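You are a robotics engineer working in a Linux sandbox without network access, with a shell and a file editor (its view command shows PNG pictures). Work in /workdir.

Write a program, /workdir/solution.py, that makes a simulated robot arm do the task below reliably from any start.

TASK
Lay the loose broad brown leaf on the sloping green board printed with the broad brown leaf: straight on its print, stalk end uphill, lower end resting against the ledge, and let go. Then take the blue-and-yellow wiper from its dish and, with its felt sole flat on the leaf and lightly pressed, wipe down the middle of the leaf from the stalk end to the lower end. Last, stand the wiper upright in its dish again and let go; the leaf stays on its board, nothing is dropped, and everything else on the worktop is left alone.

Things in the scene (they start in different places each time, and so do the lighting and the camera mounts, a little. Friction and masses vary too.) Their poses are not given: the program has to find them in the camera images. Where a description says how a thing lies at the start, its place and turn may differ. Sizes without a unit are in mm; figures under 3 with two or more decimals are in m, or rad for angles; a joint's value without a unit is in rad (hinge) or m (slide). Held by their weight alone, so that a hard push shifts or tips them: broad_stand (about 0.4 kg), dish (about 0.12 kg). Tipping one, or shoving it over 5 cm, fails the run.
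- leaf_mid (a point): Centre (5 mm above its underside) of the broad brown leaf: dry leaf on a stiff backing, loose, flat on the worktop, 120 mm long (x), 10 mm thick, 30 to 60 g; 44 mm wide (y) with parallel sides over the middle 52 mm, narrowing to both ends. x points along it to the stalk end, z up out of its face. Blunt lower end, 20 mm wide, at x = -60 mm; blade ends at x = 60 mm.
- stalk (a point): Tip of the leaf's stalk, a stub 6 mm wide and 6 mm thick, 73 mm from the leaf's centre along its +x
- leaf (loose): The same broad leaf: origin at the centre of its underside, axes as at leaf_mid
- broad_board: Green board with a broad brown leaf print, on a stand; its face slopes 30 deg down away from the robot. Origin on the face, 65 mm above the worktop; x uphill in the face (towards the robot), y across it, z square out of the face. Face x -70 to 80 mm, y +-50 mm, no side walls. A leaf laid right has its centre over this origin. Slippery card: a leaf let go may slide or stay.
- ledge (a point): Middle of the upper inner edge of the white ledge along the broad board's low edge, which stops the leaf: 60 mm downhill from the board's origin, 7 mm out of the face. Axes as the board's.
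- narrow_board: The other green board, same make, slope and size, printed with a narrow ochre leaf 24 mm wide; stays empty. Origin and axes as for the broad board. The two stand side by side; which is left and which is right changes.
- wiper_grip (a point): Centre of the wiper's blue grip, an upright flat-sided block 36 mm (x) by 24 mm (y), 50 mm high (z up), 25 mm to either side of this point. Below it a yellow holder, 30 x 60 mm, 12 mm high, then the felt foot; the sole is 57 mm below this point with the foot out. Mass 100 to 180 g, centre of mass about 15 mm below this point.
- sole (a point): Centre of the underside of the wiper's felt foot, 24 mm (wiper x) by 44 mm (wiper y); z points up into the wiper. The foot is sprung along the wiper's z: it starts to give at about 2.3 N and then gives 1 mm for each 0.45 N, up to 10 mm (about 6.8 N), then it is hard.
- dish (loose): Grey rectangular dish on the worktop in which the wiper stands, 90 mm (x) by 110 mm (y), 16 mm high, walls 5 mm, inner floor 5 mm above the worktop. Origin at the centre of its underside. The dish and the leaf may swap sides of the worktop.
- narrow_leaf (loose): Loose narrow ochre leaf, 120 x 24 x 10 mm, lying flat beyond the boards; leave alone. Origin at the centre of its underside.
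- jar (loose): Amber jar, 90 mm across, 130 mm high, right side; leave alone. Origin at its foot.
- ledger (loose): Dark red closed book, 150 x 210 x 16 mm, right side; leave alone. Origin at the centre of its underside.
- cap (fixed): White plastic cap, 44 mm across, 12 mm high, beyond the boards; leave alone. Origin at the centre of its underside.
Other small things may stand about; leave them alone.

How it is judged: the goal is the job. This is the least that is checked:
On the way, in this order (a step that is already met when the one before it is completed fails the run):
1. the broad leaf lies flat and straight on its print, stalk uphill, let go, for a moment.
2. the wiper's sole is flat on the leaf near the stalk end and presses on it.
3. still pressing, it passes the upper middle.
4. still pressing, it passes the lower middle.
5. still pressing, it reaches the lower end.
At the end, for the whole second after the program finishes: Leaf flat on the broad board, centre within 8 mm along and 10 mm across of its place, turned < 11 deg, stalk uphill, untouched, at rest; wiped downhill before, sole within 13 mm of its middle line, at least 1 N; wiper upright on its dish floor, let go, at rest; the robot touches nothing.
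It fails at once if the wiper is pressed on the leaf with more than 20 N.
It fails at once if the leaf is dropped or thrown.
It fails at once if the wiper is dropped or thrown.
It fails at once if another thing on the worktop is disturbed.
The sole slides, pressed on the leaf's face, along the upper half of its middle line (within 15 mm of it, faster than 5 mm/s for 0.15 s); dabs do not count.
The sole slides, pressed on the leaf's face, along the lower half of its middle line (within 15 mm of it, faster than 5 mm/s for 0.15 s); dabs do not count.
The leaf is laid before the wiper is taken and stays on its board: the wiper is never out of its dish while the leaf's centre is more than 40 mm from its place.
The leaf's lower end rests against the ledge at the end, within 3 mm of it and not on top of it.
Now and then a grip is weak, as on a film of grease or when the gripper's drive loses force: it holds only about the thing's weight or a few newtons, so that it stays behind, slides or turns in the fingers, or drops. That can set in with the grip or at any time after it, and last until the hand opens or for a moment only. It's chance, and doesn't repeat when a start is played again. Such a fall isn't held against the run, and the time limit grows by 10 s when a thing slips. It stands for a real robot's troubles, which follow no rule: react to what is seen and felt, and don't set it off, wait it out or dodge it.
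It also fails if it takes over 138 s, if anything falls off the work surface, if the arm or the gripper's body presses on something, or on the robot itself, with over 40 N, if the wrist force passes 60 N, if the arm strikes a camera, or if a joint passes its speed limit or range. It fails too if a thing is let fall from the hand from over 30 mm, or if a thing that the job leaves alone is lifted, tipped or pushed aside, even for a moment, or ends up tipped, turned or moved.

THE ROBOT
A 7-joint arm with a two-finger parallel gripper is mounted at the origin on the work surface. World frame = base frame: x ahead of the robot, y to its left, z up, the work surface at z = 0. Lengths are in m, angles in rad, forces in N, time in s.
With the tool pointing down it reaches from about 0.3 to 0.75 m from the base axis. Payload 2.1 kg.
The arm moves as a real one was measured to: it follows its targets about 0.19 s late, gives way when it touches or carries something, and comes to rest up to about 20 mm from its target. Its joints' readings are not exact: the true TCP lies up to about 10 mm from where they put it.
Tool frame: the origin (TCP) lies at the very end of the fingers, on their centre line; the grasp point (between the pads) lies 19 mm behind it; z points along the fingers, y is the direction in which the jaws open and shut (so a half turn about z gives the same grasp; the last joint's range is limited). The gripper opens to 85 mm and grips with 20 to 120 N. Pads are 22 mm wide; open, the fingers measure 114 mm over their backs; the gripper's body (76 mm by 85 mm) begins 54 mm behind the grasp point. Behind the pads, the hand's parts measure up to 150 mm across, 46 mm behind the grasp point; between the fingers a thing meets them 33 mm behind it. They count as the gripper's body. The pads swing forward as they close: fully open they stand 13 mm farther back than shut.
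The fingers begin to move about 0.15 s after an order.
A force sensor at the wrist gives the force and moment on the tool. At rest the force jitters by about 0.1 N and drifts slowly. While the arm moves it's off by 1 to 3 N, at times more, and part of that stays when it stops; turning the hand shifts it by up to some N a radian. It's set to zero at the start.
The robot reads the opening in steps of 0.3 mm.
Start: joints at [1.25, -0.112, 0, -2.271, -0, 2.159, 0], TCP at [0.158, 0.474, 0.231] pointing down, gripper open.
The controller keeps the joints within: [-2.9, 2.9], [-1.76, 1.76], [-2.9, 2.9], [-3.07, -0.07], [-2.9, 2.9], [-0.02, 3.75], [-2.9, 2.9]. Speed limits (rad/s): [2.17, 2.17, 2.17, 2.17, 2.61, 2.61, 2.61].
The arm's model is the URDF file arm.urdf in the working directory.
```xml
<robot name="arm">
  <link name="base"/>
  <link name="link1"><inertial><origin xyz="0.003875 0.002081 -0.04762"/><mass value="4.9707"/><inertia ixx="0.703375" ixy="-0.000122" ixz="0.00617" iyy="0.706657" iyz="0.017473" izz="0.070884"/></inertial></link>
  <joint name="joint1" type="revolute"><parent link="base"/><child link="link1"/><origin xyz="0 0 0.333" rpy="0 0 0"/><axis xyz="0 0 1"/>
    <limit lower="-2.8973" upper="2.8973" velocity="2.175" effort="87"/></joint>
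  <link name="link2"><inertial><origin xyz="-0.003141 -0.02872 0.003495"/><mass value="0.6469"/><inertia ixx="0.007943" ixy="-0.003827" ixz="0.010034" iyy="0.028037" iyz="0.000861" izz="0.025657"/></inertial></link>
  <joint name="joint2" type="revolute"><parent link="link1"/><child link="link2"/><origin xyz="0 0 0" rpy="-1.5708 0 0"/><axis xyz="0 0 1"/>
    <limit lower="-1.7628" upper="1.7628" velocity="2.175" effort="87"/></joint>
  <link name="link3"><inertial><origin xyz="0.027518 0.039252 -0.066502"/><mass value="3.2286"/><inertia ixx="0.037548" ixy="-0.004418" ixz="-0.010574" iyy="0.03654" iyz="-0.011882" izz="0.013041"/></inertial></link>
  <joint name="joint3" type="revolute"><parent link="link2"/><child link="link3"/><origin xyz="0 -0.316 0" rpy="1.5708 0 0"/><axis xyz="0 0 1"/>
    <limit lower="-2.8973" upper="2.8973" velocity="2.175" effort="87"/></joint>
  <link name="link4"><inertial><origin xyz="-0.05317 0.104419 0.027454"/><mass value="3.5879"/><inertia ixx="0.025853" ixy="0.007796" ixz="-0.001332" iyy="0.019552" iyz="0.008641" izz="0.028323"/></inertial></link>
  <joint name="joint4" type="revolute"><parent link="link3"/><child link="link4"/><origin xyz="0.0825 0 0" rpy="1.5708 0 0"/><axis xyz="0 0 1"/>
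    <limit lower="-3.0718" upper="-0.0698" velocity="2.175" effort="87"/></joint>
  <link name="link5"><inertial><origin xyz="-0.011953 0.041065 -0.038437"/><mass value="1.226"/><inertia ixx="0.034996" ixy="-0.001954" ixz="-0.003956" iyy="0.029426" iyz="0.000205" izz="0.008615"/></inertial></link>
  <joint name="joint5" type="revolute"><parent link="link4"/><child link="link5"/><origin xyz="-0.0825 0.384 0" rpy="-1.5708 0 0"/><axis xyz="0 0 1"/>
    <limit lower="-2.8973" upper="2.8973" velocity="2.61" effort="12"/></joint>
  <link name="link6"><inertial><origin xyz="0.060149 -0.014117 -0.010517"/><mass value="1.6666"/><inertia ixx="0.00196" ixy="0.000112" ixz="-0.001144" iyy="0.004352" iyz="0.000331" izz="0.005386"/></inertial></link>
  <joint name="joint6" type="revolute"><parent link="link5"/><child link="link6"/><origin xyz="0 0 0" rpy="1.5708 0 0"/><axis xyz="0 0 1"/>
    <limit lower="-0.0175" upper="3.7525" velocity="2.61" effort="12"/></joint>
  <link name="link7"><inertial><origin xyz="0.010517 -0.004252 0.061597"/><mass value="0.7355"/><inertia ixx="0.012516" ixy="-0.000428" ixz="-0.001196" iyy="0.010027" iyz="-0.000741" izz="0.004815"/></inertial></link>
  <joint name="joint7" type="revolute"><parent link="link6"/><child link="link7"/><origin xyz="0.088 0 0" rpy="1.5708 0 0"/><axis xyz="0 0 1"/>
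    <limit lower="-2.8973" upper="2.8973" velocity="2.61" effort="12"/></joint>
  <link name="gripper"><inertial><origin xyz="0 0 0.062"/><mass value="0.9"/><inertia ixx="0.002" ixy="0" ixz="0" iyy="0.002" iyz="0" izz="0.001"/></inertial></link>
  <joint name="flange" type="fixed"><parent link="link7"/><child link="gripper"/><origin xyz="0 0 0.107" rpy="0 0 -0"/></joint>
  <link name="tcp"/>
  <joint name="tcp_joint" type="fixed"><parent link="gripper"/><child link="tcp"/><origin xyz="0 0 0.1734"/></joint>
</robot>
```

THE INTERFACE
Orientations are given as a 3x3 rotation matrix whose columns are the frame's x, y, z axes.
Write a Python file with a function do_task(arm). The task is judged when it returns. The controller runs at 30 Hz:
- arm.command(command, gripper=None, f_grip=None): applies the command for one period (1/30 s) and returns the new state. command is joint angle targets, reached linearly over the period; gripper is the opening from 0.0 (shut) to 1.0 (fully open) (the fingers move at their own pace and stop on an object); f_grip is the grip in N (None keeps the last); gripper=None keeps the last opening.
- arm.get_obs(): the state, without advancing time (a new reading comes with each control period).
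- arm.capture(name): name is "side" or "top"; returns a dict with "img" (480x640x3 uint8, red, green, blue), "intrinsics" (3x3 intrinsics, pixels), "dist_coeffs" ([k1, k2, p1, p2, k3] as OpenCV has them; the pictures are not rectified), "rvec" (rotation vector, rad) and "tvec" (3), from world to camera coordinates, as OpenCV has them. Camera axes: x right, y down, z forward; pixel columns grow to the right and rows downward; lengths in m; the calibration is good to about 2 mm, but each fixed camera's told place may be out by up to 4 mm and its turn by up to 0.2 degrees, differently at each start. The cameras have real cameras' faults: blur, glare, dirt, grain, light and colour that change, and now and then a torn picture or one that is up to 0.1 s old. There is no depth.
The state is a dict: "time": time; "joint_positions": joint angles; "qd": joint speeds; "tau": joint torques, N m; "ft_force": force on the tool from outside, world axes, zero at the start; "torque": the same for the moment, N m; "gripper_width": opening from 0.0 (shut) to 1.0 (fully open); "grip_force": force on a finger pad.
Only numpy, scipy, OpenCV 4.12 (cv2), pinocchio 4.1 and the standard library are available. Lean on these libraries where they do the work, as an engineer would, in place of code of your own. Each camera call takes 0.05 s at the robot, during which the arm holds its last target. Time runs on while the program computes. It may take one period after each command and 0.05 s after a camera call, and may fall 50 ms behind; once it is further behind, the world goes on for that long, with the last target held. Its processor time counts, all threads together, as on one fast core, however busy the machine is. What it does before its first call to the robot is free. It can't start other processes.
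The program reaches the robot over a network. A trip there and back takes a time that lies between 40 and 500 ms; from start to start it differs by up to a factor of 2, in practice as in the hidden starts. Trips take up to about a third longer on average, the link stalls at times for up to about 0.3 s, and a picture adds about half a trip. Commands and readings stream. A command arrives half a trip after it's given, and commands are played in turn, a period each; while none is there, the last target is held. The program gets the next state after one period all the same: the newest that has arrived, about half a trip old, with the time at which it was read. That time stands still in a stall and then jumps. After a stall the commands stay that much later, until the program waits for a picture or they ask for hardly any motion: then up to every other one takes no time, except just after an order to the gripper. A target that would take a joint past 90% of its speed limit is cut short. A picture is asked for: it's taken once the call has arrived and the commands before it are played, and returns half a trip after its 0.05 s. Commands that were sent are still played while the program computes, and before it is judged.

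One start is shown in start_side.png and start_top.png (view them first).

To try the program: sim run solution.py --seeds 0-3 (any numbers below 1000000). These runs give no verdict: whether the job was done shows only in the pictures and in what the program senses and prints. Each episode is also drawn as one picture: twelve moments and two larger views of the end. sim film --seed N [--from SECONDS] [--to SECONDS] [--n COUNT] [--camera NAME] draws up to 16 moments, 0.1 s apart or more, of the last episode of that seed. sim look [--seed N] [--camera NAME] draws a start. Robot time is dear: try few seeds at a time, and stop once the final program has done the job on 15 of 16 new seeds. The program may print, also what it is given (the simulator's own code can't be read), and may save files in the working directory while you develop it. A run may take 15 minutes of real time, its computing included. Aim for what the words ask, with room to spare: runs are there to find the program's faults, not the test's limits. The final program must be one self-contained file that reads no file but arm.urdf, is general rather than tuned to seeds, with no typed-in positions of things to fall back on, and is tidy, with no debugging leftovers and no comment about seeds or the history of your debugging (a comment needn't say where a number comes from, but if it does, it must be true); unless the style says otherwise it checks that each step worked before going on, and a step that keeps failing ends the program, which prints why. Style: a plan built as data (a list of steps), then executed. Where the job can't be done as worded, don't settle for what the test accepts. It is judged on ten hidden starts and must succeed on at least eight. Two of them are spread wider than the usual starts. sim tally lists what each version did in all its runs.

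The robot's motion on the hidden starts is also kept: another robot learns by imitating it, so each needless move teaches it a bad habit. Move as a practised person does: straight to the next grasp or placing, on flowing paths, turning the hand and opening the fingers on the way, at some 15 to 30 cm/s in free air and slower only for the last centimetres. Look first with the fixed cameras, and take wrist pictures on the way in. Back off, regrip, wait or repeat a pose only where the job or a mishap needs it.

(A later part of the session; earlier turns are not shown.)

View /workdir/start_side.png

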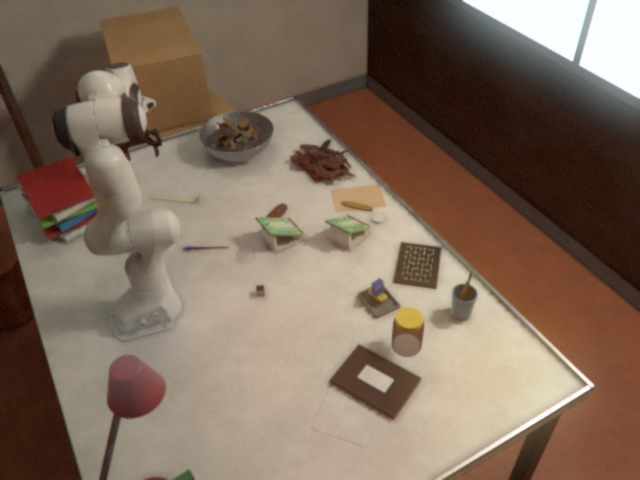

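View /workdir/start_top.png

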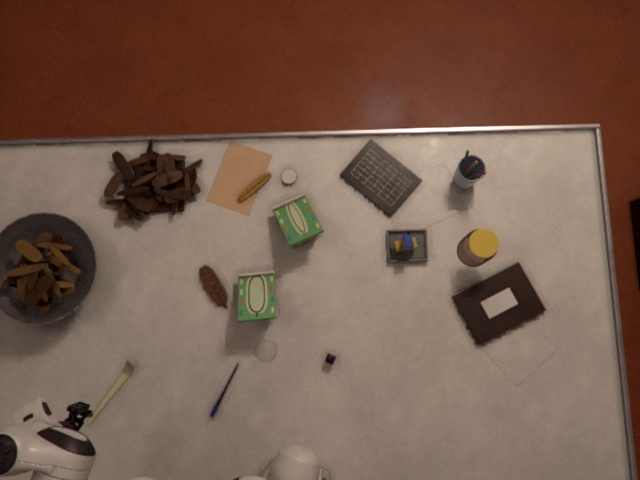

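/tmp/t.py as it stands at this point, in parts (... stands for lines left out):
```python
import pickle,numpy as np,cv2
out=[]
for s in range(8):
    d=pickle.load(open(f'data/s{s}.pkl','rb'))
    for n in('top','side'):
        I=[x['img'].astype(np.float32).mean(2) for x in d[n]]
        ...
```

```bash
cd /workdir; cat > dev/p1_head.py <<'E'
"""Lay the broad leaf on its board, wipe it down, and stand the wiper back in its dish.

The job is the list PLAN at the end of this file. Things, and the hand itself, are located by
fitting drawn models to the camera pictures; surfaces and the ledge are found by touch.
"""
from collections import Counter, deque, namedtuple
from itertools import product

import cv2
import numpy as np
import pinocchio as pin
from scipy.interpolate import BSpline
from scipy.linalg import null_space
from scipy.ndimage import uniform_filter1d
from scipy.optimize import least_squares, lsq_linear
from scipy.spatial.transform import Rotation

cv2.setNumThreads(1)

MM = 1e-3
DEG = np.pi / 180
DT = 1 / 30
UP = np.array([0.0, 0.0, 1.0])


class StepFailed(Exception):
    """A step did not have its intended effect."""


def require(condition, complaint):
    if not condition:
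        raise StepFailed(complaint)


def pose(xyz=(0, 0, 0), yaw=0.0, pitch=0.0, roll=0.0):
    return pin.SE3(pin.rpy.rpyToMatrix(float(roll), float(pitch), float(yaw)), np.array(xyz, float))


def shifted(frame, offset):
    """The frame moved by an offset given in world axes."""
    return pin.SE3(frame.rotation, frame.translation + offset)


def apply(frame, points):
    return points @ frame.rotation.T + frame.translation


def heading(frame):
    """Yaw of a frame, taken from its y axis so that pitch does not affect it."""
    return np.arctan2(-frame.rotation[0, 1], frame.rotation[1, 1])


def pitch_of(frame):
    return np.arctan2(frame.rotation[0, 2], frame.rotation[2, 2])


def wrap(angle):
    return (angle + np.pi) % (2 * np.pi) - np.pi


E
cat > dev/p2_shapes.py <<'E'
# ---------------------------------------------------------------------------------------------
# Shapes. A model is a list of (colour name, corners of a convex solid), drawn first to last.
# The helpers take mm and give m.
# ---------------------------------------------------------------------------------------------

def box(x0, x1, y0, y1, z0, z1):
    return MM * np.array(list(product((x0, x1), (y0, y1), (z0, z1))), float)


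def slab(half_outline, z0=0, z1=0):
    """An outline, mirrored about the x axis and extruded."""
    return MM * np.array([(x, side * y, z) for x, y in half_outline for side in (1, -1) for z in (z0, z1)], float)


def drum(radius, z0, z1):
    return slab([(radius * np.cos(a), radius * np.sin(a)) for a in np.linspace(0, np.pi, 7)], z0, z1)


def placed(model, frame):
    return [(colour, apply(frame, corners)) for colour, corners in model]


def board_model(half_outline):
    def grown(by):
        return [(x * (1 + by / 90), y + by) for x, y in half_outline]

    model = [("edge", box(-70, 80, -50, 50, -6, 0)), ("green", box(-70, 80, -50, 50, 0, 0)),
             ("pale", slab(grown(6.5))), ("ink", slab(half_outline)), ("pale", slab(grown(-3))),
             ("ink", box(60, 73, -1.5, 1.5, 0, 0))]
    for y, colours in ((-41, ("yellow", "pale", "red", "blue")), (41, ("pale", "red", "blue", "yellow"))):
        model += [(c, box(x - 9, x + 9, y - 3.5, y + 3.5, 0, 0)) for x, c in zip((-46, -12, 22, 56), colours)]
    return model + [("ledge side", box(-68, -60, -50, 50, 0, 7)), ("ledge", box(-68, -60, -50, 50, 7, 7))]


def tip_setback(opening):
    """How far the finger tips stand behind the TCP: each pad swings on a link 57.5 mm long."""
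    return 57.2 * MM - np.sqrt((57.5 * MM) ** 2 - (opening / 2 - 5.5 * MM) ** 2)


def hand_model(opening):
    """The finger on the -y side, the finger on the +y side and the body, in the hand frame.

    The hand frame is the tool frame turned half a turn about y, so that z points up the hand.
    """
    def bar(half_depth, *joints):
        return np.vstack([box(-half_depth, half_depth, y - 5, y + 5, z - 5, z + 5) for y, z in joints])

    gap, tip = opening / 2 / MM, tip_setback(opening) / MM
    knuckle, crank = (gap + 26, tip + 51), (55 + gap / 6, 88 + gap / 1.8)
    finger = [box(-11, 11, gap, gap + 8, tip, tip + 38), bar(8, (gap + 9, tip + 25), (gap + 8, tip + 44), knuckle),
              bar(12, knuckle, crank), bar(17, (gap + 8, tip + 45), (13, 100)), bar(10, crank, (30, 107))]
    body = [box(-25, 25, -22, 22, 73, 100), box(-30, 30, -42, 42, 92, 125), drum(37.5, 110, 173)]
    return [[("hand", part) for part in parts] for parts in ([f * [1, -1, 1] for f in finger], finger, body)]


BROAD_OUTLINE = [(-60, 10), (-52, 15.5), (-40, 20), (-26, 22), (26, 22), (40, 19), (52, 12.5), (60, 4)]
NARROW_OUTLINE = [(-60, 4), (-40, 9.5), (-15, 12), (15, 12), (40, 9), (60, 3)]
BROAD_BOARD = board_model(BROAD_OUTLINE)
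NARROW_BOARD = board_model(NARROW_OUTLINE)
LEAF = [("stalk", box(58, 73, -3, 3, 0, 6)), ("leaf side", slab(BROAD_OUTLINE, 0, 10)),
        ("leaf", slab(BROAD_OUTLINE, 10, 10))]
JAR = [("glass", drum(45, 0, 130)), ("lid", drum(45, 130, 130))]
# The wiper's origin is the centre of its sole.
WIPER = [("felt", box(-12, 12, -22, 22, 0, 20)),
         ("holder side", box(-15, 15, -30, 30, 20, 32)), ("holder", box(-15, 15, -30, 30, 32, 32)),
         ("grip side", box(-18, 18, -12, 12, 32, 82)), ("grip", box(-18, 18, -12, 12, 82, 82))]
# The last link, with the bulge on its side, in the hand frame.
WRIST = np.vstack([drum(48, 170, 240), apply(pose(yaw=135 * DEG), box(0, 92, -32, 32, 180, 235))])

SLOPE = 30 * DEG
BOARD_HEIGHT = 65 * MM
LEAF_THICKNESS = 10 * MM
JAR_HEIGHT = 130 * MM
DISH_FLOOR = 5 * MM
FULL_OPENING = 85 * MM
PAD_SETBACK = 19 * MM

# width: between the pads; pinch: height on the thing at which the pads hold it.
Thing = namedtuple("Thing", "name model width pinch mass")
THE_LEAF = Thing("leaf", LEAF, 44 * MM, 6 * MM, 0.045)
THE_WIPER = Thing("wiper", WIPER, 24 * MM, 61 * MM, 0.14)


E
cat > dev/p3_vision.py <<'E'
# ---------------------------------------------------------------------------------------------
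# Vision
# ---------------------------------------------------------------------------------------------

# Pictures are kept as brightness, red-green and yellow-blue.
CHANNELS = np.array([[1 / 3, 1 / 3, 1 / 3], [1.0, -1.0, 0.0], [0.4, 0.4, -0.8]])
MAP_CELL = 3 * MM
MAP_X = np.arange(0.12, 0.90, MAP_CELL)
MAP_Y = np.arange(-0.75, 0.75, MAP_CELL)
REACH = (0.25, 0.82)

# misfit: the share of the picture's variance that the model leaves unexplained.
Fit = namedtuple("Fit", "values pose misfit colours")


class View:
    """One picture, balanced so that the worktop is grey, with its camera."""

    def __init__(self, shot):
        self.matrix = np.asarray(shot["intrinsics"], float)
        self.distortion = np.asarray(shot["dist_coeffs"], float)
        self.rvec = np.array(shot["rvec"], float).ravel()
        self.tvec = np.array(shot["tvec"], float).ravel()
        self.turn = cv2.Rodrigues(self.rvec)[0]
        image = shot["img"].astype(np.float32)
        worktop = np.median(self.ground_map(image, 0.0)[20:200:4, 100:400:4].reshape(-1, 3), axis=0)
        self.image = cv2.transform(image, CHANNELS * 170 / np.maximum(worktop, 1))
        self.hidden = np.zeros(image.shape[:2], np.uint8)

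    @property
    def eye(self):
        return -self.turn.T @ self.tvec

    def move_camera(self, shift):
        self.tvec = self.tvec - self.turn @ shift

    def project(self, points):
        return cv2.projectPoints(points, self.rvec, self.tvec, self.matrix, self.distortion)[0][:, 0]

    def silhouette(self, points):
        mask = np.zeros_like(self.hidden)
        return cv2.fillConvexPoly(mask, cv2.convexHull(np.round(self.project(points)).astype(np.int32)), 1)

    def hide(self, solids):
        """Leave the pixels of these solids out of all fits."""
        for points in solids:
            self.hidden |= self.silhouette(points)

    def paint_out(self, points):
        """Fill a thing's pixels from those around it."""
        mask = cv2.dilate(self.silhouette(points), np.ones((5, 5)))
        self.image = cv2.merge([cv2.inpaint(plane, mask, 3, cv2.INPAINT_NS) for plane in cv2.split(self.image)])

    def ground_map(self, image, height):
        """The picture laid out on a level plane; rows follow MAP_X and columns MAP_Y."""
        corner = self.turn @ [MAP_X[0], MAP_Y[0], height] + self.tvec
        warp = self.matrix @ np.c_[self.turn[:, 1] * MAP_CELL, self.turn[:, 0] * MAP_CELL, corner]
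        return cv2.warpPerspective(image, warp, (len(MAP_Y), len(MAP_X)), borderMode=cv2.BORDER_REPLICATE,
                                   flags=cv2.INTER_LINEAR | cv2.WARP_INVERSE_MAP)

    def search(self, feature, height, corners, yaws, count):
        """The places (x, y, yaw) within reach where this outline stands out most in a feature image."""
        ground = self.ground_map(feature, height)
        half = int(np.abs(corners[:, :2]).max() / MAP_CELL) + 7
        scores = []
        for yaw in yaws:
            outline = apply(pose(yaw=yaw), corners)[:, 1::-1] / MAP_CELL + half
            inside = np.zeros((2 * half + 1,) * 2, np.float32)
            cv2.fillConvexPoly(inside, cv2.convexHull(np.round(outline).astype(np.int32)), 1.0)
            around = cv2.dilate(inside, np.ones((9, 9))) - inside
            scores.append(cv2.filter2D(ground, -1, inside / inside.sum() - around / around.sum()))
        best = np.max(scores, axis=0)
        radius = np.hypot(MAP_X[:, None], MAP_Y)
        best[(radius < REACH[0]) | (radius > REACH[1])] = 0
        places = []
        for _ in range(count):
            row, column = np.unravel_index(best.argmax(), best.shape)
            places.append((MAP_X[row], MAP_Y[column], yaws[np.argmax([s[row, column] for s in scores])]))
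            cv2.circle(best, (int(column), int(row)), half, 0.0, -1)
        return places


class Patch:
    """The part of a view around a model, in which drawings of the model are compared with it.

    Colours are solved for. Behind the model lies a smooth shade and, if given, an earlier view.
    """

    def __init__(self, view, model, brightness=0.4, margin=5, earlier=None):
        self.view = view
        pixels = view.project(np.vstack([corners for _, corners in model]))
        size = np.array(view.hidden.shape[::-1])
        low = np.clip(pixels.min(0) - margin, 0, size - 8).astype(int)
        high = np.clip(pixels.max(0) + margin + 1, low + 8, size).astype(int)
        window = np.s_[low[1]:high[1], low[0]:high[0]]
        self.shape = view.hidden[window].shape
        self.visible = np.float32(view.hidden[window].ravel() == 0)
        self.seen = view.image[window].reshape(-1, 3) * [brightness, 1, 1] * self.visible[:, None]
        mean = self.seen.sum(0) / max(self.visible.sum(), 1)
        self.variance = 1 + self.visible @ np.sum((self.seen - mean) ** 2, axis=1)
        rows, columns = np.mgrid[window]
        self.grid = np.float32([columns.ravel(), rows.ravel(), np.ones(rows.size)])
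        self.backdrop = self.grid - np.float32([[columns.mean()], [rows.mean()], [0]])
        if earlier is not None:
            self.backdrop = np.vstack([self.backdrop, earlier.image[window].reshape(-1, 3).T])

    def cover(self, pixels):
        """The share of each pixel that lies inside the hull of these points."""
        hull = cv2.convexHull(pixels.astype(np.float32))[:, 0]
        edges = np.concatenate([hull[1:], hull[:1]]) - hull
        inward = edges[:, ::-1] * np.float32([-1, 1]) / (np.hypot(*edges.T)[:, None] + 1e-9)
        lines = np.column_stack([inward, 0.5 - (inward * hull).sum(1)])
        return (lines @ self.grid).min(0).clip(0, 1)

    def compare(self, model):
        """What is left of the picture after the drawing is taken away, and the colours that fit best."""
        pixels = self.view.project(np.vstack([corners for _, corners in model]))
        ends = np.cumsum([len(corners) for _, corners in model])
        layers, free = {}, np.ones(len(self.seen), np.float32)
        for (colour, _), part in zip(model[::-1], np.split(pixels, ends[:-1])[::-1]):
            share = free * self.cover(part)
            layers[colour] = layers.get(colour, 0) + share
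            free = free - share
        soft = [cv2.GaussianBlur(layer.reshape(self.shape), (5, 5), 0.8).ravel() for layer in layers.values()]
        basis = np.vstack([soft, self.backdrop * (1 - np.sum(soft, axis=0))]).astype(float) * self.visible
        colours = np.linalg.solve(basis @ basis.T + 0.01 * np.eye(len(basis)), basis @ self.seen)
        return (self.seen - basis.T @ colours).ravel(), dict(zip(layers, colours))


def best_of(patches, draw, guesses):
    return min(guesses, key=lambda values: sum(np.sum(p.compare(draw(values)[1])[0] ** 2) for p in patches))


def fit(patches, draw, start, spread):
    """Adjust the values given to draw() until its model matches the patches.

    draw(values) returns (pose, model); spread is how far each value may well be from its start.
    """
    start, spread = np.array(start, float), np.array(spread, float)

    def residuals(steps):
        model = draw(start + (steps - 1) * spread)[1]
        return np.concatenate([patch.compare(model)[0] for patch in patches] + [20 * (steps - 1)])

    result = least_squares(residuals, np.ones(len(start)), diff_step=0.03, max_nfev=9, ftol=3e-3)
    values = start + (result.x - 1) * spread
    frame, model = draw(values)
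    misfit = 2 * result.cost / sum(patch.variance for patch in patches)
    return Fit(values, frame, misfit, patches[0].compare(model)[1])


def standing(model, surface):
    """A draw() for (x, y, yaw) of a thing that lies on a surface."""
    def draw(values):
        frame = surface * pose([values[0], values[1], 0], values[2])
        return frame, placed(model, frame)
    return draw


PLACE_SPREAD = [10 * MM, 10 * MM, 0.2]
WORKTOP = pose()


def fit_board(view, model, start):
    def draw(values):
        frame = pose([values[0], values[1], BOARD_HEIGHT], values[2], -SLOPE)
        return frame, placed(model, frame)

    return fit([Patch(view, draw(start)[1], brightness=0.25, margin=4)], draw, start, PLACE_SPREAD)


def find_boards(top):
    """The fits of the broad and of the narrow board."""
    green = np.clip(np.minimum(-top.image[..., 1], top.image[..., 2]), 0, 12)
    places = top.search(green, BOARD_HEIGHT, box(-54, 66, -50, 50, 0, 0), np.pi + np.linspace(-0.6, 0.6, 7), 2)
    fits = [[fit_board(top, model, place) for model in (BROAD_BOARD, NARROW_BOARD)] for place in places]
    pairs = [(fits[0][0], fits[1][1]), (fits[1][0], fits[0][1])]
    broad, narrow = min(pairs, key=lambda pair: pair[0].misfit * pair[1].misfit)
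    require(max(broad.misfit, narrow.misfit) < 0.45, "the two green boards were not found")
    return broad, narrow


def brownness(view):
    brightness, red = view.image[..., 0], view.image[..., 1]
    ambient = cv2.medianBlur(np.uint8(np.clip(brightness, 1, 255)), 61)
    return np.clip((1 - brightness / ambient) / 0.3, 0, 1) * np.clip(red / 10, 0, 1)


def fit_leaf(views, start, surface=WORKTOP, under=()):
    """Fit the leaf both ways round; returns the better fit and by what ratio the other is worse."""
    def draw(values):
        frame, model = standing(LEAF, surface)(values)
        return frame, [*under, *model]

    starts = [np.array(start), np.add(start, [0, 0, np.pi])]
    patches = [Patch(view, draw(starts[0])[1] + draw(starts[1])[1], brightness=0.8, margin=3) for view in views]
    better, worse = sorted((fit(patches, draw, s, PLACE_SPREAD) for s in starts), key=lambda f: f.misfit)
    return better, worse.misfit / better.misfit


def find_loose_leaf(top):
    """The fit of whatever on the worktop looks most like the broad leaf."""
    draw = standing(LEAF[1:], WORKTOP)
    places = top.search(brownness(top), LEAF_THICKNESS, LEAF[1][1], np.arange(12) * np.pi / 12, 3)
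    fits = [fit([Patch(top, draw(place)[1], brightness=0.8)], draw, place, PLACE_SPREAD) for place in places]
    return min(fits, key=lambda found: found.misfit)


def blue_and_yellow(view):
    red, yellow = view.image[..., 1], view.image[..., 2]
    return np.clip(-yellow - 0.5 * np.abs(red), 0, 40), np.clip(yellow - np.abs(red), 0, 40)


def find_wiper(top, side):
    """The fit of the wiper standing on the floor of the dish."""
    blue, yellow = blue_and_yellow(top)
    beside_yellow = cv2.dilate(cv2.blur(yellow, (3, 3)), np.ones((21, 21))).clip(0, 15)
    x, y, _ = top.search(blue * beside_yellow, 80 * MM, WIPER[-1][1], np.arange(6) * np.pi / 6, 1)[0]
    draw = standing(WIPER, pose([0, 0, DISH_FLOOR]))
    guesses = [(x, y, yaw) for yaw in np.pi + np.arange(-6, 6) * np.pi / 12]
    patches = [Patch(view, draw(guesses[0])[1] + draw(guesses[6])[1], brightness=0.12, margin=3)
               for view in (top, side)]
    return fit(patches, draw, best_of(patches, draw, guesses), PLACE_SPREAD)


def find_jar(top):
    x, y, _ = top.search(blue_and_yellow(top)[1], JAR_HEIGHT, JAR[1][1], [0.0], 1)[0]
    return pose([x, y, 0])


E
cat > dev/p4_robot.py <<'E'
# ---------------------------------------------------------------------------------------------
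# The arm
# ---------------------------------------------------------------------------------------------

# The arm's servo, as identified from its joint torques: springs and dampers at the joints and at
# the flange, dry friction in the joints, and a weight in the hand that it does not make up for.
JOINT_SPRING = np.diag([40.0, 30, 52, 25, 35, 25, 10])
JOINT_DAMPER = np.diag([4.0, 6, 5, 5, 3, 2, 1])
FLANGE_SPRING = np.diag([400.0] * 3 + [15] * 3)
FLANGE_DAMPER = np.diag([37.0] * 3 + [2] * 3)
JOINT_FRICTION = np.array([0.8, 1.1, 0.6, 0.88, 0.8, 0.56, 0.33])
SPARE_MASS, SPARE_MASS_LEVER = 0.42, 0.08

TOOL_TO_HAND = pose(pitch=np.pi)
LIMIT_MARGIN = 0.09
FREE_SPEED, ACCELERATION = 0.28, 0.7
JOINT_SPEED = np.array([1.1, 1.1, 1.1, 1.2, 1.4, 1.4, 1.8])
JOINT_ACCELERATION = 4.0
BUMP_FORCE = 18.0


class Robot:
    """Kinematics, motion and senses. All poses are those of the hand frame, in the cameras' world."""

    def __init__(self, arm):
        self.model = pin.buildModelFromUrdf("arm.urdf")
        self.data = self.model.createData()
        self.tcp, self.flange = self.model.getFrameId("tcp"), self.model.getFrameId("gripper")
        self.lower = self.model.lowerPositionLimit + LIMIT_MARGIN
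        self.upper = self.model.upperPositionLimit - LIMIT_MARGIN
        # Errors of the seven joint readings and of the world's origin, kept by a Kalman filter.
        self.errors = np.zeros(10)
        self.covariance = np.diag([0.006] * 7 + [3 * MM, 3 * MM, 2 * MM]) ** 2
        self.arm = arm
        self.state = arm.get_obs()
        self.forces = deque([np.array(self.state["ft_force"])], maxlen=6)
        self.q = np.array(self.state["joint_positions"])
        self.qd = np.zeros(7)
        self.opening, self.grip = FULL_OPENING, 50.0
        self.load = 0.0
        self.push = np.zeros(3)

    # Kinematics

    def hand(self, q):
        pin.framesForwardKinematics(self.model, self.data, q + self.errors[:7])
        return shifted(self.data.oMf[self.tcp] * TOOL_TO_HAND, self.errors[7:])

    def jacobian(self, q, frame):
        return pin.computeFrameJacobian(self.model, self.data, q, frame, pin.LOCAL_WORLD_ALIGNED)

    def solve(self, goal, near, weights=np.ones(7), rounds=8):
        """Joint angles within the limits for a hand pose, close to `near`; None if there are none."""
        q, pull = np.clip(near, self.lower, self.upper), 1e-3 * weights
        for _ in range(rounds):
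            hand = self.hand(q)
            error = np.r_[goal.translation - hand.translation, pin.log3(goal.rotation @ hand.rotation.T)]
            matrix, wanted = np.vstack([self.jacobian(q, self.tcp), np.diag(pull)]), np.r_[error, pull * (near - q)]
            step = np.linalg.solve(matrix.T @ matrix, matrix.T @ wanted)
            if np.any(q + step < self.lower) or np.any(q + step > self.upper):
                step = lsq_linear(matrix, wanted, (self.lower - q, self.upper - q), method="bvls").x
            size = np.abs(step).max()
            q = q + step * min(1, 0.3 / (size + 1e-9))
            if size < 1e-3:
                break
        return q if np.abs(error).max() < 1e-3 else None

    def posture(self, goal):
        """Joint angles for a hand pose with the elbow up and as little swung aside as may be."""
        azimuth = np.arctan2(goal.translation[1], goal.translation[0])
        near = np.array([azimuth, 0.3, 0, -2.0, 0, 2.3, wrap(np.pi + azimuth - heading(goal))])
        return self.solve(goal, near, np.array([0.3, 0.1, 1, 0.1, 0.3, 0.1, 0.1]), rounds=40)

    def links(self):
        """Solids that enclose the arm, from the shoulder to the wrist, as it now stands."""
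        hand = self.measured
        ball = np.vstack([drum(80, -35, 35), drum(45, -75, 75)])
        joints = [self.data.oMi[i] for i in (2, 3, 4, 5, 7)]
        points = [joint.translation for joint in joints]
        forearm_bulge = apply(self.data.oMi[5], np.array([0, 70 * MM, 0]))
        pairs = [*zip(points, points[1:]), (points[2], forearm_bulge)]
        return [np.vstack([ball + a, ball + b]) for a, b in pairs] + [apply(hand, WRIST)]

    # Senses

    @property
    def measured(self):
        return self.hand(np.array(self.state["joint_positions"]))

    @property
    def target(self):
        return self.hand(self.q)

    @property
    def width(self):
        return self.state["gripper_width"] * FULL_OPENING

    def force(self, samples=3):
        return np.median(list(self.forces)[-samples:], axis=0)

    def learn(self, directions, offsets, noise):
        """Take in that along these directions the hand is really `offsets` away from where it was thought."""
        slopes = directions @ np.c_[self.jacobian(self.q, self.tcp)[:3], np.eye(3)]
        spread = slopes @ self.covariance @ slopes.T + noise ** 2 * np.eye(len(slopes))
        gain = self.covariance @ slopes.T @ np.linalg.inv(spread)
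        self.errors += gain @ offsets
        self.covariance -= gain @ slopes @ self.covariance

    def allow_drift(self, distance):
        """The errors learnt in one place are less sure in another."""
        self.covariance[7:, 7:] += (0.005 * distance) ** 2 * np.eye(3)

    def capture(self, camera):
        view = View(self.arm.capture(camera))
        self.state = self.arm.get_obs()
        return view

    # Motion

    def send(self, q, qd, qdd):
        """One period: command the target at which the servo's springs give the torque that is needed."""
        jacobian = self.jacobian(q, self.flange)
        along = self.hand(q).rotation[:, 2]
        spare, at_tips = SPARE_MASS * 9.81 * UP, self.load * 9.81 * UP + self.push
        wrench = np.r_[spare + at_tips, -np.cross(along, SPARE_MASS_LEVER * spare + 0.175 * at_tips)]
        torque = pin.rnea(self.model, self.data, q, qd, qdd).copy()
        torque -= pin.computeGeneralizedGravity(self.model, self.data, q)
        torque += (JOINT_DAMPER + jacobian.T @ FLANGE_DAMPER @ jacobian) @ qd
        torque += JOINT_FRICTION * np.tanh(qd / 0.006) + jacobian.T @ wrench
        command = q + np.linalg.solve(JOINT_SPRING + jacobian.T @ FLANGE_SPRING @ jacobian, torque)
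        command = np.clip(command, self.lower - LIMIT_MARGIN / 2, self.upper + LIMIT_MARGIN / 2)
        self.q, self.qd = q, qd
        self.state = self.arm.command(command, gripper=self.opening / FULL_OPENING, f_grip=self.grip)
        self.forces.append(np.array(self.state["ft_force"]))

    def hold(self, seconds, until=lambda: False):
        for _ in range(round(seconds / DT)):
            self.send(self.q, np.zeros(7), np.zeros(7))
            if until():
                return True
        return False

    def brake(self):
        periods = int(np.abs(self.qd).max() / JOINT_ACCELERATION / DT) + 1
        slowing = -self.qd / periods
        for _ in range(periods):
            self.send(self.q + (self.qd + slowing) * DT, self.qd + slowing, slowing / DT)

    def follow(self, path, speed=FREE_SPEED, until=lambda: False, opening=None):
        """Run along joint waypoints, within a speed (one, or one per leg). True if `until` stopped it."""
        path = np.array([self.q, *path])
        legs = np.linalg.norm(np.diff([self.hand(q).translation for q in path], axis=0), axis=1)
        turns = np.abs(np.diff(path, axis=0)) / JOINT_SPEED
        legs = np.maximum(np.maximum(legs, FREE_SPEED * turns.max(axis=1)), 1e-6)
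        pace = np.r_[0.0, np.broadcast_to(speed, legs.shape)[1:], 0.0]
        for i in range(len(legs)):
            pace[i + 1] = min(pace[i + 1], np.sqrt(pace[i] ** 2 + 2 * ACCELERATION * legs[i]))
        for i in reversed(range(len(legs))):
            pace[i] = min(pace[i], np.sqrt(pace[i + 1] ** 2 + 2 * ACCELERATION * legs[i]))
        times = np.r_[0, np.cumsum(2 * legs / (pace[1:] + pace[:-1]))]
        ticks = np.arange(-4 * DT, times[-1] + 5 * DT, DT)
        qs = np.column_stack([np.interp(ticks, times, joint) for joint in path.T])
        for size in (5, 3):
            qs = uniform_filter1d(qs, size, axis=0, mode="nearest")
        qds = np.gradient(qs, DT, axis=0)
        qdds = np.gradient(qds, DT, axis=0)
        free, first_opening = self.force(6), self.opening
        for i in range(1, len(qs)):
            if opening is not None:
                self.opening = np.interp(i / len(qs), [0.3, 0.6], [first_opening, opening])
            self.send(qs[i], qds[i], qdds[i])
            bumped = np.linalg.norm(self.force() - free) > BUMP_FORCE
            if bumped or until():
                self.brake()
                require(not bumped, "the hand ran into something")
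                return True
        return False

    def line(self, *goals):
        """Joint waypoints along straight lines from the present target through these poses."""
        path, q, start = [], self.q, self.target
        for goal in goals:
            move, turn = goal.translation - start.translation, pin.log3(goal.rotation @ start.rotation.T)
            count = int(np.linalg.norm(move) / (2 * MM)) + 3
            for share in np.arange(1, count + 1) / count:
                q = self.solve(pin.SE3(pin.exp3(share * turn) @ start.rotation, start.translation + share * move), q)
                require(q is not None, "the place is out of reach")
                path.append(q)
            start = goal
        return path

    def feel(self, expected, direction, slow_from, beyond, threshold, speed):
        """Move along `direction` through the pose where contact is expected until it is felt.

        Returns the hand's pose at the contact, or None if there was none.
        """
        free = self.force(6)
        path = self.line(shifted(expected, -slow_from * direction), shifted(expected, beyond * direction))
        left = [(expected.translation - self.hand(q).translation) @ direction for q in path]
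        speeds = np.interp(left, [slow_from, slow_from + 15 * MM], [speed, 0.08])

        def touching():
            near = (expected.translation - self.measured.translation) @ direction < slow_from + 5 * MM
            return (free - self.force()) @ direction > threshold * (1 if near else 2)

        if self.follow(path, speeds, touching) or self.hold(0.8, touching):
            return self.measured
        return None


E
cat > dev/p5_job.py <<'E'
# ---------------------------------------------------------------------------------------------
# The job
# ---------------------------------------------------------------------------------------------

TIP_GAP = 2 * MM          # finger tips above the leaf's underside
HOVER = 25 * MM           # height above a surface from which it is approached by touch
LAY_UPHILL = 11 * MM      # the leaf is set down this far from the ledge
STROKE = (46 * MM, -49 * MM)
WIPE_FORCE, WIPE_SPEED = 4.0, 0.05
ROOM = 20 * MM            # wanted between the hand and other things
TIME_LIMIT = 132.0


def outline_points(corners, frame):
    """Points along a closed outline (mm), and on down to the worktop."""
    corners = apply(frame, MM * np.array(corners, float))
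    rim = np.vstack([np.linspace(a, b, int(np.linalg.norm(b - a) / (10 * MM)) + 1, endpoint=False)
                     for a, b in zip(corners, np.roll(corners, -1, axis=0))])
    return np.vstack([rim, rim[::2] * [1, 1, 0.5]])


def board_points(board):
    face = apply(board, MM * np.array(list(product(range(-50, 80, 20), (-25, 0, 25), [0])), float))
    return np.vstack([face, outline_points([(-70, -50, 7), (80, -50, 0), (80, 50, 0), (-70, 50, 7)], board)])


def clearance(model, frame, obstacles):
    """Least distance from obstacle points to the bounding boxes of a model's solids."""
    points = apply(frame.inverse(), obstacles)
    low, high = (np.array([pick(corners, axis=0) for _, corners in model]) for pick in (np.min, np.max))
    points = points[np.all((points > low.min(0) - 2 * ROOM) & (points < high.max(0) + 2 * ROOM), axis=1), None]
    outside = np.maximum(low - points, points - high)
    distance = np.linalg.norm(outside.clip(0), axis=2) + outside.max(axis=2).clip(None, 0)
    return distance.min(initial=2 * ROOM)


class Job:
    """What is known of the scene, and the steps that act on it."""

    def __init__(self, arm):
        self.robot = Robot(arm)
        self.camera_shift = {}
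        self.empty_side = None
        self.board = self.other_board = self.jar = self.home = None
        self.leaf = self.wiper = None
        self.held = None      # the Thing in the hand
        self.grasp = None     # the hand's pose in the frame of the thing it holds or reaches for
        self.laid = self.wiped = False

    # Looking

    def look(self, camera):
        self.robot.hold(2 * DT)
        view = self.robot.capture(camera)
        view.move_camera(self.camera_shift.get(camera, np.zeros(3)))
        view.hide(self.robot.links())
        return view

    def hide_hand(self, view):
        hand = self.robot.measured
        view.hide([apply(hand, corners) for part in hand_model(self.robot.width) for _, corners in part])
        return view

    def agree_cameras(self, top, side, boards, leaf):
        """Move both cameras so that they put things in the same place; the top one is trusted more."""
        again = [fit_board(side, model, board.values) for model, board in zip((BROAD_BOARD, NARROW_BOARD), boards)]
        draw = standing(LEAF[1:], WORKTOP)
        start = leaf.values + again[0].values - boards[0].values
        again.append(fit([Patch(side, draw(start)[1])], draw, start, PLACE_SPREAD))
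        gap = np.median([b.pose.translation - a.pose.translation for a, b in zip([*boards, leaf], again)], axis=0)
        require(np.linalg.norm(gap) < 30 * MM, "the two cameras disagree")
        self.camera_shift = {"top": 0.35 * gap, "side": -0.65 * gap}
        top.move_camera(self.camera_shift["top"])
        side.move_camera(self.camera_shift["side"])

    def leaf_on(self, board, views):
        """The leaf's fit on a board, in the board's axes, or None if it is not seen there."""
        under = placed(BROAD_BOARD[:2] + BROAD_BOARD[-2:], board)
        draw = standing(LEAF, board)
        top = views[0]
        face = (top.silhouette(apply(board, box(-70, 85, -60, 60, 0, 10))) > 0) & (top.hidden == 0)
        brown = face & (cv2.blur(top.image[..., 1], (5, 5)) > 5) & (cv2.blur(top.image[..., 0], (5, 5)) < 150)
        if brown.sum() < 0.12 * face.sum():
            return None

        def draw_on_board(values):
            frame, model = draw(values)
            return frame, under + model

        patches = [Patch(view, under, margin=3) for view in views]
        guesses = product((0, 20 * MM), np.linspace(-24, 24, 5) * MM, (-0.4, 0, 0.4))
        found = fit(patches, draw_on_board, best_of(patches, draw_on_board, guesses), PLACE_SPREAD)
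        return found if found.colours["leaf"][1] > 3 else None

    def note_leaf_on_board(self, views):
        found = self.leaf_on(self.board, views)
        self.laid = found is not None and np.all(np.abs(found.values) < [6 * MM, 7 * MM, 7 * DEG])
        if found is not None:
            self.leaf = found.pose
        return found

    def survey(self):
        top, side = (self.hide_hand(self.look(camera)) for camera in ("top", "side"))
        if self.board is None:
            boards, leaf = find_boards(top), find_loose_leaf(top)
            require(leaf.misfit < 0.3, "the broad leaf was not found")
            self.agree_cameras(top, side, boards, leaf)
            self.board, self.other_board = (shifted(b.pose, self.camera_shift["top"]) for b in boards)
            self.jar = find_jar(top)
            self.leaf = fit_leaf([top, side], leaf.values + self.camera_shift["top"])[0].pose
        elif self.note_leaf_on_board([top]) is None:
            leaf = find_loose_leaf(top)
            require(leaf.misfit < 0.3, "the broad leaf was not found")
            self.leaf = fit_leaf([top, side], leaf.values)[0].pose
        wiper = find_wiper(top, side)
        require(wiper.misfit < 0.5, "the wiper was not found standing in its dish")
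        self.wiper = wiper.pose
        self.home = self.home or self.wiper
        self.empty_side = side

    def sight_hand(self, under=()):
        """Find the hand in a side picture and, if it holds something, how that sits in the fingers."""
        robot, view = self.robot, self.look("side")
        hand = robot.measured
        across = null_space([view.eye - hand.translation]).T
        *fingers, body = hand_model(robot.width)
        far, near = fingers if apply(hand.inverse(), view.eye)[1] > 0 else fingers[::-1]

        def draw(values):
            frame = shifted(hand, values[:2] @ across)
            if not self.held:
                return None, [*under, *placed(far + near + body, frame)]
            pinch = pose([0, 0, self.held.pinch])
            slip = pinch * pose([values[2], 0, values[3]], pitch=values[4]) * pinch.inverse()
            inside = self.grasp.inverse() * slip
            return inside.inverse(), [*under, *placed(far + placed(self.held.model, inside) + near + body, frame)]

        spread = [8 * MM, 8 * MM] + ([8 * MM, 4 * MM, 0.15] if self.held else [])
        values = np.zeros(len(spread))
        patches = [Patch(view, draw(values)[1][len(under):], brightness=0.6, margin=8, earlier=self.empty_side)]
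        shifts = product(np.linspace(-14, 14, 5) * MM, repeat=2)
        values = best_of(patches, draw, [np.r_[shift, values[2:]] for shift in shifts])
        if self.held:
            slips = product((0, -10 * MM, 10 * MM), np.linspace(-40, 40, 5) * DEG)
            values = best_of(patches, draw, [np.r_[values[:3], slip] for slip in slips])
        found = fit(patches, draw, values, spread)
        require(found.misfit < 0.4 and np.linalg.norm(found.values[:2]) < 30 * MM, "the hand was not seen")
        robot.learn(across, found.values[:2], 1.5 * MM)
        return found

    # Moving about

    def obstacles(self, with_wiper=True):
        ring = [(45 * np.cos(a), 45 * np.sin(a), 130) for a in np.arange(12) * np.pi / 6]
        points = [board_points(self.board), board_points(self.other_board), outline_points(ring, self.jar)]
        if with_wiper and self.held is not THE_WIPER:
            points.append(outline_points([(-18, -12, 82), (18, -12, 82), (18, 12, 82), (-18, 12, 82)], self.wiper))
        return np.vstack(points)

    def lost(self):
        return self.held is not None and self.robot.width < self.held.width - 8 * MM

    def require_held(self):
        if self.lost():
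            name, self.held, self.robot.load = self.held.name, None, 0.0
            raise StepFailed(f"the {name} slipped out of the fingers")

    def travel(self, goal, leave=50 * MM, arrive=40 * MM, opening=None):
        """Go to a pose in one arc, out along the hand's axis and in along it, as low as leaves room."""
        robot, start = self.robot, self.robot.target
        last = robot.posture(goal)
        require(last is not None, "the place is out of reach")
        model = sum(hand_model(max(robot.width, opening or 0)), [])
        if self.held:
            model += placed(self.held.model, self.grasp.inverse())
        obstacles = self.obstacles()
        out = start.translation + leave * (UP + start.rotation[:, 2]) / 2
        into = goal.translation + arrive * (UP + goal.rotation[:, 2]) / 2
        shares = np.linspace(0, 1, 61)
        ends = [clearance(model, frame, obstacles) for frame in (start, goal)]
        for height in np.arange(0.09, 0.31, 0.025):
            middle = [np.r_[point[:2], max(point[2], height)] for point in np.linspace(out, into, 6)[[1, 4]]]
            control = np.c_[[start.translation, out, *middle, into, goal.translation], [0, 0, 0.1, 0.9, 1, 1]]
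            curve = BSpline([0, 0, 0, 0, 1 / 3, 2 / 3, 1, 1, 1, 1], control, 3)(shares)
            guides = robot.q + curve[:, 3:] * (last - robot.q)
            frames = [pin.SE3(robot.hand(q).rotation, point) for q, point in zip(guides, curve[:, :3].copy())]
            wanted = np.minimum(ROOM, np.min([end - 3 * MM + 0.15 * np.linalg.norm(curve[:, :3] - at, axis=1)
                                              for end, at in zip(ends, curve[[0, -1], :3])], axis=0))
            if all(clearance(model, frame, obstacles) >= room for frame, room in zip(frames[::2], wanted[::2])):
                break
        path = [robot.solve(frame, guide, rounds=20) for frame, guide in zip(frames[1:], guides[1:])]
        require(all(q is not None for q in path), "the way there is out of reach")
        robot.follow(path, until=self.lost, opening=opening)
        self.require_held()
        robot.allow_drift(np.linalg.norm(goal.translation - start.translation))

    def choose_grasp(self, thing, frame, options, destinations):
        """Of the (cost, grasp, opening) options, the best that has room and reaches its destinations."""
        obstacles = self.obstacles(with_wiper=thing is not THE_WIPER)
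        strains, rated = {}, []
        for cost, grasp, opening in options:
            lean = round(pitch_of(grasp), 3)
            if lean not in strains:
                postures = [self.robot.posture(place * grasp) for place in (frame, *destinations)]
                reachable = all(q is not None for q in postures)
                strains[lean] = max(0, *(q[3] + 1.2 for q in postures)) if reachable else np.inf
            model = sum(hand_model(opening), [])
            room = min(clearance(model, shifted(frame * grasp, lift * UP), obstacles) for lift in (0, 20 * MM, 40 * MM))
            rated.append((cost + 8 * strains[lean] + 0.4 * max(0, 14 - room / MM), grasp, opening, room))
        cost, self.grasp, opening, room = min(rated, key=lambda option: option[0])
        require(np.isfinite(cost), f"the {thing.name} is out of reach")
        return opening, room

    def close_on(self, thing):
        robot = self.robot
        robot.opening = 0.0
        robot.hold(2.0, until=lambda: robot.state["grip_force"] > 15 and robot.width < thing.width + 3 * MM
                   or robot.width < thing.width - 8 * MM)
        require(abs(robot.width - thing.width) < 5 * MM, f"the fingers did not close on the {thing.name}")
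        self.held, robot.load = thing, thing.mass

    def let_go(self, opening):
        robot, width = self.robot, self.held.width
        robot.opening, robot.push, robot.load, self.held = opening, np.zeros(3), 0.0, None
        require(robot.hold(2.0, until=lambda: robot.width > width + 3 * MM), "the fingers did not open")

    def clear_view(self):
        """Draw the empty hand back to where the cameras see past it."""
        robot = self.robot
        robot.push = np.zeros(3)
        if self.held:
            self.let_go(self.held.width + 16 * MM)
        elif robot.width > 10 * MM:
            robot.opening = max(robot.opening, min(robot.width + 10 * MM, FULL_OPENING))
        azimuth = np.copysign(0.8, robot.target.translation[1])
        self.travel(pose([0.34 * np.cos(azimuth), 0.34 * np.sin(azimuth), 0.24], np.pi + azimuth),
                    leave=80 * MM, arrive=0, opening=70 * MM)

    # The leaf

    def reach_for_leaf(self):
        def grasp(along, lean):
            lowest_corner = 11 * MM * abs(np.sin(lean)) - tip_setback(THE_LEAF.width) * np.cos(lean)
            return pose([along - 6 * MM * np.sin(lean), 0, TIP_GAP + lowest_corner], pitch=lean)

        options = [(abs(along) / (8 * MM) + abs(lean) / (5 * DEG) + (76 * MM - opening) / (8 * MM),
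                    grasp(along, lean), opening)
                   for along, lean, opening in product((0, -9 * MM, 9 * MM), np.array([0, 8, -8, 16, -16]) * DEG,
                                                       (76 * MM, 68 * MM, 60 * MM))]
        opening, _ = self.choose_grasp(THE_LEAF, self.leaf, options, [self.board * pose([0, 0, HOVER])])
        self.travel(self.leaf * pose([0, 0, HOVER + 5 * MM]) * self.grasp, leave=0, opening=opening)
        self.sight_hand()

    def grip_leaf(self):
        robot, normal = self.robot, self.leaf.rotation[:, 2]
        hand = self.leaf * self.grasp
        swing = (tip_setback(robot.opening) - tip_setback(THE_LEAF.width)) * hand.rotation[:, 2]
        expected = shifted(hand, -swing - TIP_GAP * normal)
        contact = robot.feel(expected, -normal, slow_from=14 * MM, beyond=18 * MM, threshold=2.5, speed=0.02)
        require(contact is not None, "the fingers did not reach the surface beside the leaf")
        height = (contact.translation - expected.translation) @ normal
        robot.follow(robot.line(shifted(hand, height * normal)))
        self.close_on(THE_LEAF)
        robot.learn(normal[None], [-height], 1 * MM)

    def carry_leaf(self):
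        self.travel(self.board * pose([LAY_UPHILL, 0, HOVER]) * self.grasp)
        found = self.sight_hand()
        self.require_held()
        if abs(found.values[4]) > 7 * DEG:
            self.grasp = found.pose
        else:
            self.grasp = pose([-found.values[2], 0, 0]) * self.grasp

    def lay_leaf(self):
        robot, (uphill, _, normal) = self.robot, self.board.rotation.T
        expected = self.board * pose([LAY_UPHILL, 0, 0]) * self.grasp
        contact = robot.feel(expected, -normal, slow_from=7 * MM, beyond=14 * MM, threshold=1.8, speed=0.014)
        self.require_held()
        require(contact is not None, "the leaf did not meet the board")
        robot.learn(normal[None], [(expected.translation - contact.translation) @ normal], 1.5 * MM)
        at_ledge = self.board * self.grasp
        at_ledge = shifted(at_ledge, ((robot.measured.translation - at_ledge.translation) @ normal) * normal)
        robot.push = -1.5 * normal
        contact = robot.feel(at_ledge, -uphill, slow_from=LAY_UPHILL - 2 * MM, beyond=9 * MM, threshold=2.5, speed=0.012)
        if contact is not None:
            robot.follow(robot.line(shifted(at_ledge, ((contact.translation - at_ledge.translation) @ uphill) * uphill)))
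        self.let_go(THE_LEAF.width + 16 * MM)
        self.laid = True

    def check_leaf(self):
        self.note_leaf_on_board([self.hide_hand(self.look("top"))])
        require(self.laid, "the leaf does not lie straight on its print")

    # The wiper

    def reach_for_wiper(self):
        options = [(abs(lean) / (15 * DEG) + rise / (5 * MM) + (62 * MM - opening) / (12 * MM),
                    pose([0, 0, THE_WIPER.pinch + rise], pitch=lean) * pose([0, 0, -PAD_SETBACK]), opening)
                   for lean, rise, opening in product(np.array([0, 8, 16, 24, -8]) * DEG, (0, 8 * MM), (62 * MM, 48 * MM))]
        stroke_end = self.board * pose([STROKE[1], 0, LEAF_THICKNESS + HOVER])
        opening, self.room = self.choose_grasp(THE_WIPER, self.wiper, options, [stroke_end])
        self.travel(self.wiper * pose([0, 0, 58 * MM]) * self.grasp, opening=opening)

    def grip_wiper(self):
        robot = self.robot
        self.sight_hand()
        free = robot.force(6)
        blocked = robot.follow(robot.line(self.wiper * self.grasp), 0.1, until=lambda: robot.force()[2] - free[2] > 6)
        require(not blocked, "the fingers met something on the way down to the wiper")
        self.close_on(THE_WIPER)
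        self.empty_side.paint_out(apply(self.wiper, np.vstack([corners for _, corners in WIPER])))

    def carry_wiper(self):
        self.travel(self.leaf * pose([STROKE[0], 0, LEAF_THICKNESS + HOVER]) * self.grasp)
        found = self.sight_hand(under=placed(LEAF, self.leaf))
        self.require_held()
        self.grasp = pose([-found.values[2], 0, 0]) * self.grasp

    def wipe(self):
        robot, normal = self.robot, self.board.rotation[:, 2]
        line = self.board * pose([0, apply(self.board.inverse(), self.leaf.translation)[1], LEAF_THICKNESS])
        first, last = (line * pose([along, 0, 0]) * self.grasp for along in STROKE)
        free = robot.force(6)
        contact = robot.feel(first, -normal, slow_from=8 * MM, beyond=18 * MM, threshold=1.8, speed=0.018)
        self.require_held()
        require(contact is not None, "the sole did not meet the leaf")
        level = ((contact.translation - first.translation) @ normal - 3 * MM) * normal
        robot.push = -WIPE_FORCE * normal
        pressures = []

        def press():
            pressures.append((robot.force() - free) @ normal)
            push = -robot.push @ normal + 1.2 * DT * (WIPE_FORCE - pressures[-1])
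            robot.push = -np.clip(push, 0, 9) * normal
            return self.lost()

        robot.follow(robot.line(shifted(first, level), shifted(last, level)), WIPE_SPEED, until=press)
        robot.push = np.zeros(3)
        self.require_held()
        self.wiped = True

    def return_wiper(self):
        self.travel(self.home * pose([0, 0, HOVER + 10 * MM]) * self.grasp)
        found = self.sight_hand()
        self.require_held()

    def stand_wiper(self):
        robot, expected = self.robot, self.home * self.grasp
        contact = robot.feel(expected, -UP, slow_from=9 * MM, beyond=20 * MM, threshold=1.8, speed=0.02)
        self.require_held()
        require(contact is not None, "the wiper did not meet the floor of the dish")
        standing_at = shifted(expected, (contact.translation - expected.translation)[2] * UP)
        robot.follow(robot.line(standing_at))
        self.let_go(48 * MM)
        self.wiper = self.home
        robot.follow(robot.line(shifted(standing_at, 90 * MM * UP)))

    def check_result(self):
        top, side = (self.hide_hand(self.look(camera)) for camera in ("top", "side"))
        self.note_leaf_on_board([top])
        require(self.laid, "the leaf has moved off its print")


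Step = namedtuple("Step", "name action needed", defaults=[lambda job: True])


def leaf_to_lay(job):
    return not job.laid


def leaf_to_wipe(job):
    return not job.wiped


def wiper_in_hand(job):
    return job.held is THE_WIPER


PUT_WIPER_BACK = [
    Step("carry the wiper to its dish", Job.return_wiper, wiper_in_hand),
    Step("stand the wiper in its dish", Job.stand_wiper, wiper_in_hand),
]
PLAN = [
    Step("find the things", Job.survey),
    Step("reach for the leaf", Job.reach_for_leaf, leaf_to_lay),
    Step("grip the leaf", Job.grip_leaf, leaf_to_lay),
    Step("carry the leaf to its board", Job.carry_leaf, leaf_to_lay),
    Step("lay the leaf against the ledge", Job.lay_leaf, leaf_to_lay),
    Step("reach for the wiper", Job.reach_for_wiper, leaf_to_wipe),
    Step("check the leaf", Job.check_leaf, leaf_to_wipe),
    Step("grip the wiper", Job.grip_wiper, leaf_to_wipe),
    Step("carry the wiper to the leaf", Job.carry_wiper, leaf_to_wipe),
    Step("wipe the leaf", Job.wipe, leaf_to_wipe),
    *PUT_WIPER_BACK,
    Step("check the result", Job.check_result),
]
# After a failed step these are run, and then whatever of the plan is still needed.
RECOVERY = [*PUT_WIPER_BACK, Step("clear the view", Job.clear_view, lambda job: job.board is not None)]
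MAX_TRIES = 4


def do_task(arm):
    job, failures, steps = Job(arm), Counter(), deque(PLAN)
    while steps:
        step = steps.popleft()
        if not step.needed(job):
            continue
        try:
            step.action(job)
        except StepFailed as failure:
            print(f"Could not {step.name}: {failure}.")
            failures[step.name] += 1
            if failures[step.name] == MAX_TRIES:
                print("Giving up: this step keeps failing.")
                return
            steps = deque(RECOVERY + PLAN)
    print("The leaf is laid and wiped, and the wiper is back in its dish.")
E
cat > dev/build.sh <<'E'
cd /workdir; cat dev/p1_head.py dev/p2_shapes.py dev/p3_vision.py dev/p4_robot.py dev/p5_job.py > solution.py
cat solution.py dev/rec.py dev/hook.py > dev/logged.py
E
cat > dev/hook.py <<'E'

_do=do_task
def do_task(arm):
    global fit
    np.set_printoptions(precision=1,suppress=True,linewidth=200)
    rec=Rec(arm);T=lambda:'%5.1f'%rec.get_obs()['time']
    def wrapstep(s):
        def act(job):
            rec.notes.append((len(rec.log),s.action.__name__));print(T(),s.action.__name__);s.action(job)
            if s.action.__name__=='survey':print('   board',job.board.translation*1e3,'leaf',job.leaf.translation*1e3,round(heading(job.leaf)/DEG),'wiper',job.wiper.translation*1e3,round(heading(job.wiper)/DEG),'shift',job.camera_shift['top']*1e3/.35)
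        return s._replace(action=act)
    PLAN[:]=map(wrapstep,PLAN);RECOVERY[:]=map(wrapstep,RECOVERY)
    sh=Job.sight_hand;rec.fits=[]
    def sight(job,*a,**k):
        global fit
        f0=fit
        def f(patches,draw,*aa):
            r=f0(patches,draw,*aa);rec.fits.append((len(rec.pics)-1,[patches[0].view.project(c) for _,c in draw(r.values)[1]]))
            print('   sight',r.values*np.array([1e3,1e3,1e3,1e3,57.3])[:len(r.values)],'%.3f'%r.misfit,end=' ');return r
        fit=f
        try:return sh(job,*a,**k)
        finally:
            fit=f0;r=job.robot;print('e',(np.c_[r.jacobian(r.q,r.tcp)[:3],np.eye(3)]@r.errors)*1e3,'track',(r.measured.translation-r.target.translation)*1e3)
    Job.sight_hand=sight
    fe=Robot.feel
    def feel(r,expected,*a,**k):
        c=fe(r,expected,*a,**k);print('   feel',None if c is None else expected.rotation.T@(c.translation-expected.translation)*1e3);return c
    Robot.feel=feel
    lo=Job.leaf_on
    def leaf_on(job,b,v):
        r=lo(job,b,v);print('   LEAF',r and (r.values*[1e3,1e3,57.3],round(float(r.misfit),3),r.colours['leaf']))
        if r:rec.fits.append((len(rec.pics)-len([p for p in rec.pics[-1:] if p[1]=='side'])-1,[v[0].project(c) for _,c in placed(LEAF+BROAD_BOARD[:1],r.pose)[:3]+placed(BROAD_BOARD[1:2],b)]))
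        return r
    Job.leaf_on=leaf_on
    cg=Job.choose_grasp
    def choose(job,*a,**k):
        r=cg(job,*a,**k);print('   grasp',job.grasp.translation*1e3,round(pitch_of(job.grasp)/DEG),np.array(r)*1e3);return r
    Job.choose_grasp=choose
    sd=Robot.send;rec.des=[]
    def send(r,q,*a):rec.des.append(q);sd(r,q,*a)
    Robot.send=send
    try:_do(rec)
    finally:
        f='/workdir/data/r%d.pkl'%(time.time_ns()//1000%10**10);pickle.dump(dict(log=rec.log,pics=rec.pics,notes=rec.notes,fits=rec.fits,des=rec.des),open(f,'wb'));print(T(),'FILE',f)
E
sh dev/build.sh
cat > dev/tv.py <<'E'
import pickle,time,sys,glob
exec(open('/workdir/solution.py').read())
np.set_printoptions(precision=1,suppress=True,linewidth=200)
def outline(im,v,model,k=1,col=(255,255,0),o=(0,0)):
    for _,c in model: cv2.polylines(im,[np.int32(cv2.convexHull(np.float32((v.project(c)-o+.5)*k-.5))*16)],True,col,1,cv2.LINE_AA,4)
f=lambda r:f'{r.values*np.resize([1e3,1e3,57.3],len(r.values))} {r.misfit:.3f}'
class Fake:
    def __init__(s,pics,obs):s.p=pics;s.o=obs
    def get_obs(s):return s.o
    def capture(s,n):return s.p[n]
    def command(s,*a,**k):return s.o
E
cat > /tmp/t.py <<'E'
exec(open('dev/tv.py').read())
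for s in range(8):
  d=pickle.load(open(f'data/s{s}.pkl','rb'))
  for k in range(2):
    j=Job(Fake({n:d[n][k] for n in('top','side')},d['obs']));t0=time.process_time();j.survey();t=time.process_time()-t0
    top,side=j.look('top'),j.look('side');L=find_loose_leaf(top);l,r=fit_leaf([top,side],L.values)
    print(s,'%.2f'%t,j.camera_shift['top']/.35*1e3,f(L),f(l),'%.2f'%r,f(find_wiper(top,side)),j.jar.translation*1e3)
for s in range(100,124):
    top=View(dict(d['top'][0],img=cv2.imread(f'data/top_{s}.png')[...,::-1]));b,n=find_boards(top);L=find_loose_leaf(top);l,r=fit_leaf([top],L.values)
    print(s,f(b),f(n),f(L),f(l),'%.2f'%r,f(find_wiper(top,top)),find_jar(top).translation*1e3)
rows=[]
for e in('e1','e2'):
    d=pickle.load(open(f'data/{e}.pkl','rb'));P=d['pics'];a=Fake({p[1]:p[2] for p in P[:2]},P[1][3]);j=Job(a);j.survey();row=[]
    for k in (3,5,7,15,17):
        a.p['side']=P[k][2];a.o=P[k][3];j.robot.q=a.o['joint_positions'];j.held=None
        if e=='e2' and k in(5,7):j.held=THE_LEAF;j.grasp=pose([0,0,-.002])
        if k==17:j.held=THE_WIPER;j.grasp=pose([0,0,.037],pitch=.26)
        f0=fit;got=[]
        def fit(p,dr,*aa):r=f0(p,dr,*aa);got.append((p[0].view,dr(r.values)[1],r));return r
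        t0=time.process_time()
        try:j.sight_hand()
        except StepFailed as x:print(x)
        fit=f0;v,m,r=got[0];print(e,k,r.values*1e3,r.misfit,time.process_time()-t0)
        c=v.project(j.robot.measured.translation[None]+[0,0,.05])[0].astype(int)-36
        im=P[k][2]['img'].copy();im[v.hidden>0,2]=255
        im=cv2.resize(im[c[1]:c[1]+72,c[0]:c[0]+72],None,fx=5,fy=5,interpolation=cv2.INTER_CUBIC);i2=im.copy();outline(im,v,m,5,o=c);row.append(np.vstack([i2,im]))
    rows.append(np.hstack(row))
cv2.imwrite('/tmp/m.png',np.vstack(rows)[...,::-1])
E
OMP_NUM_THREADS=1 python3 /tmp/t.py
```

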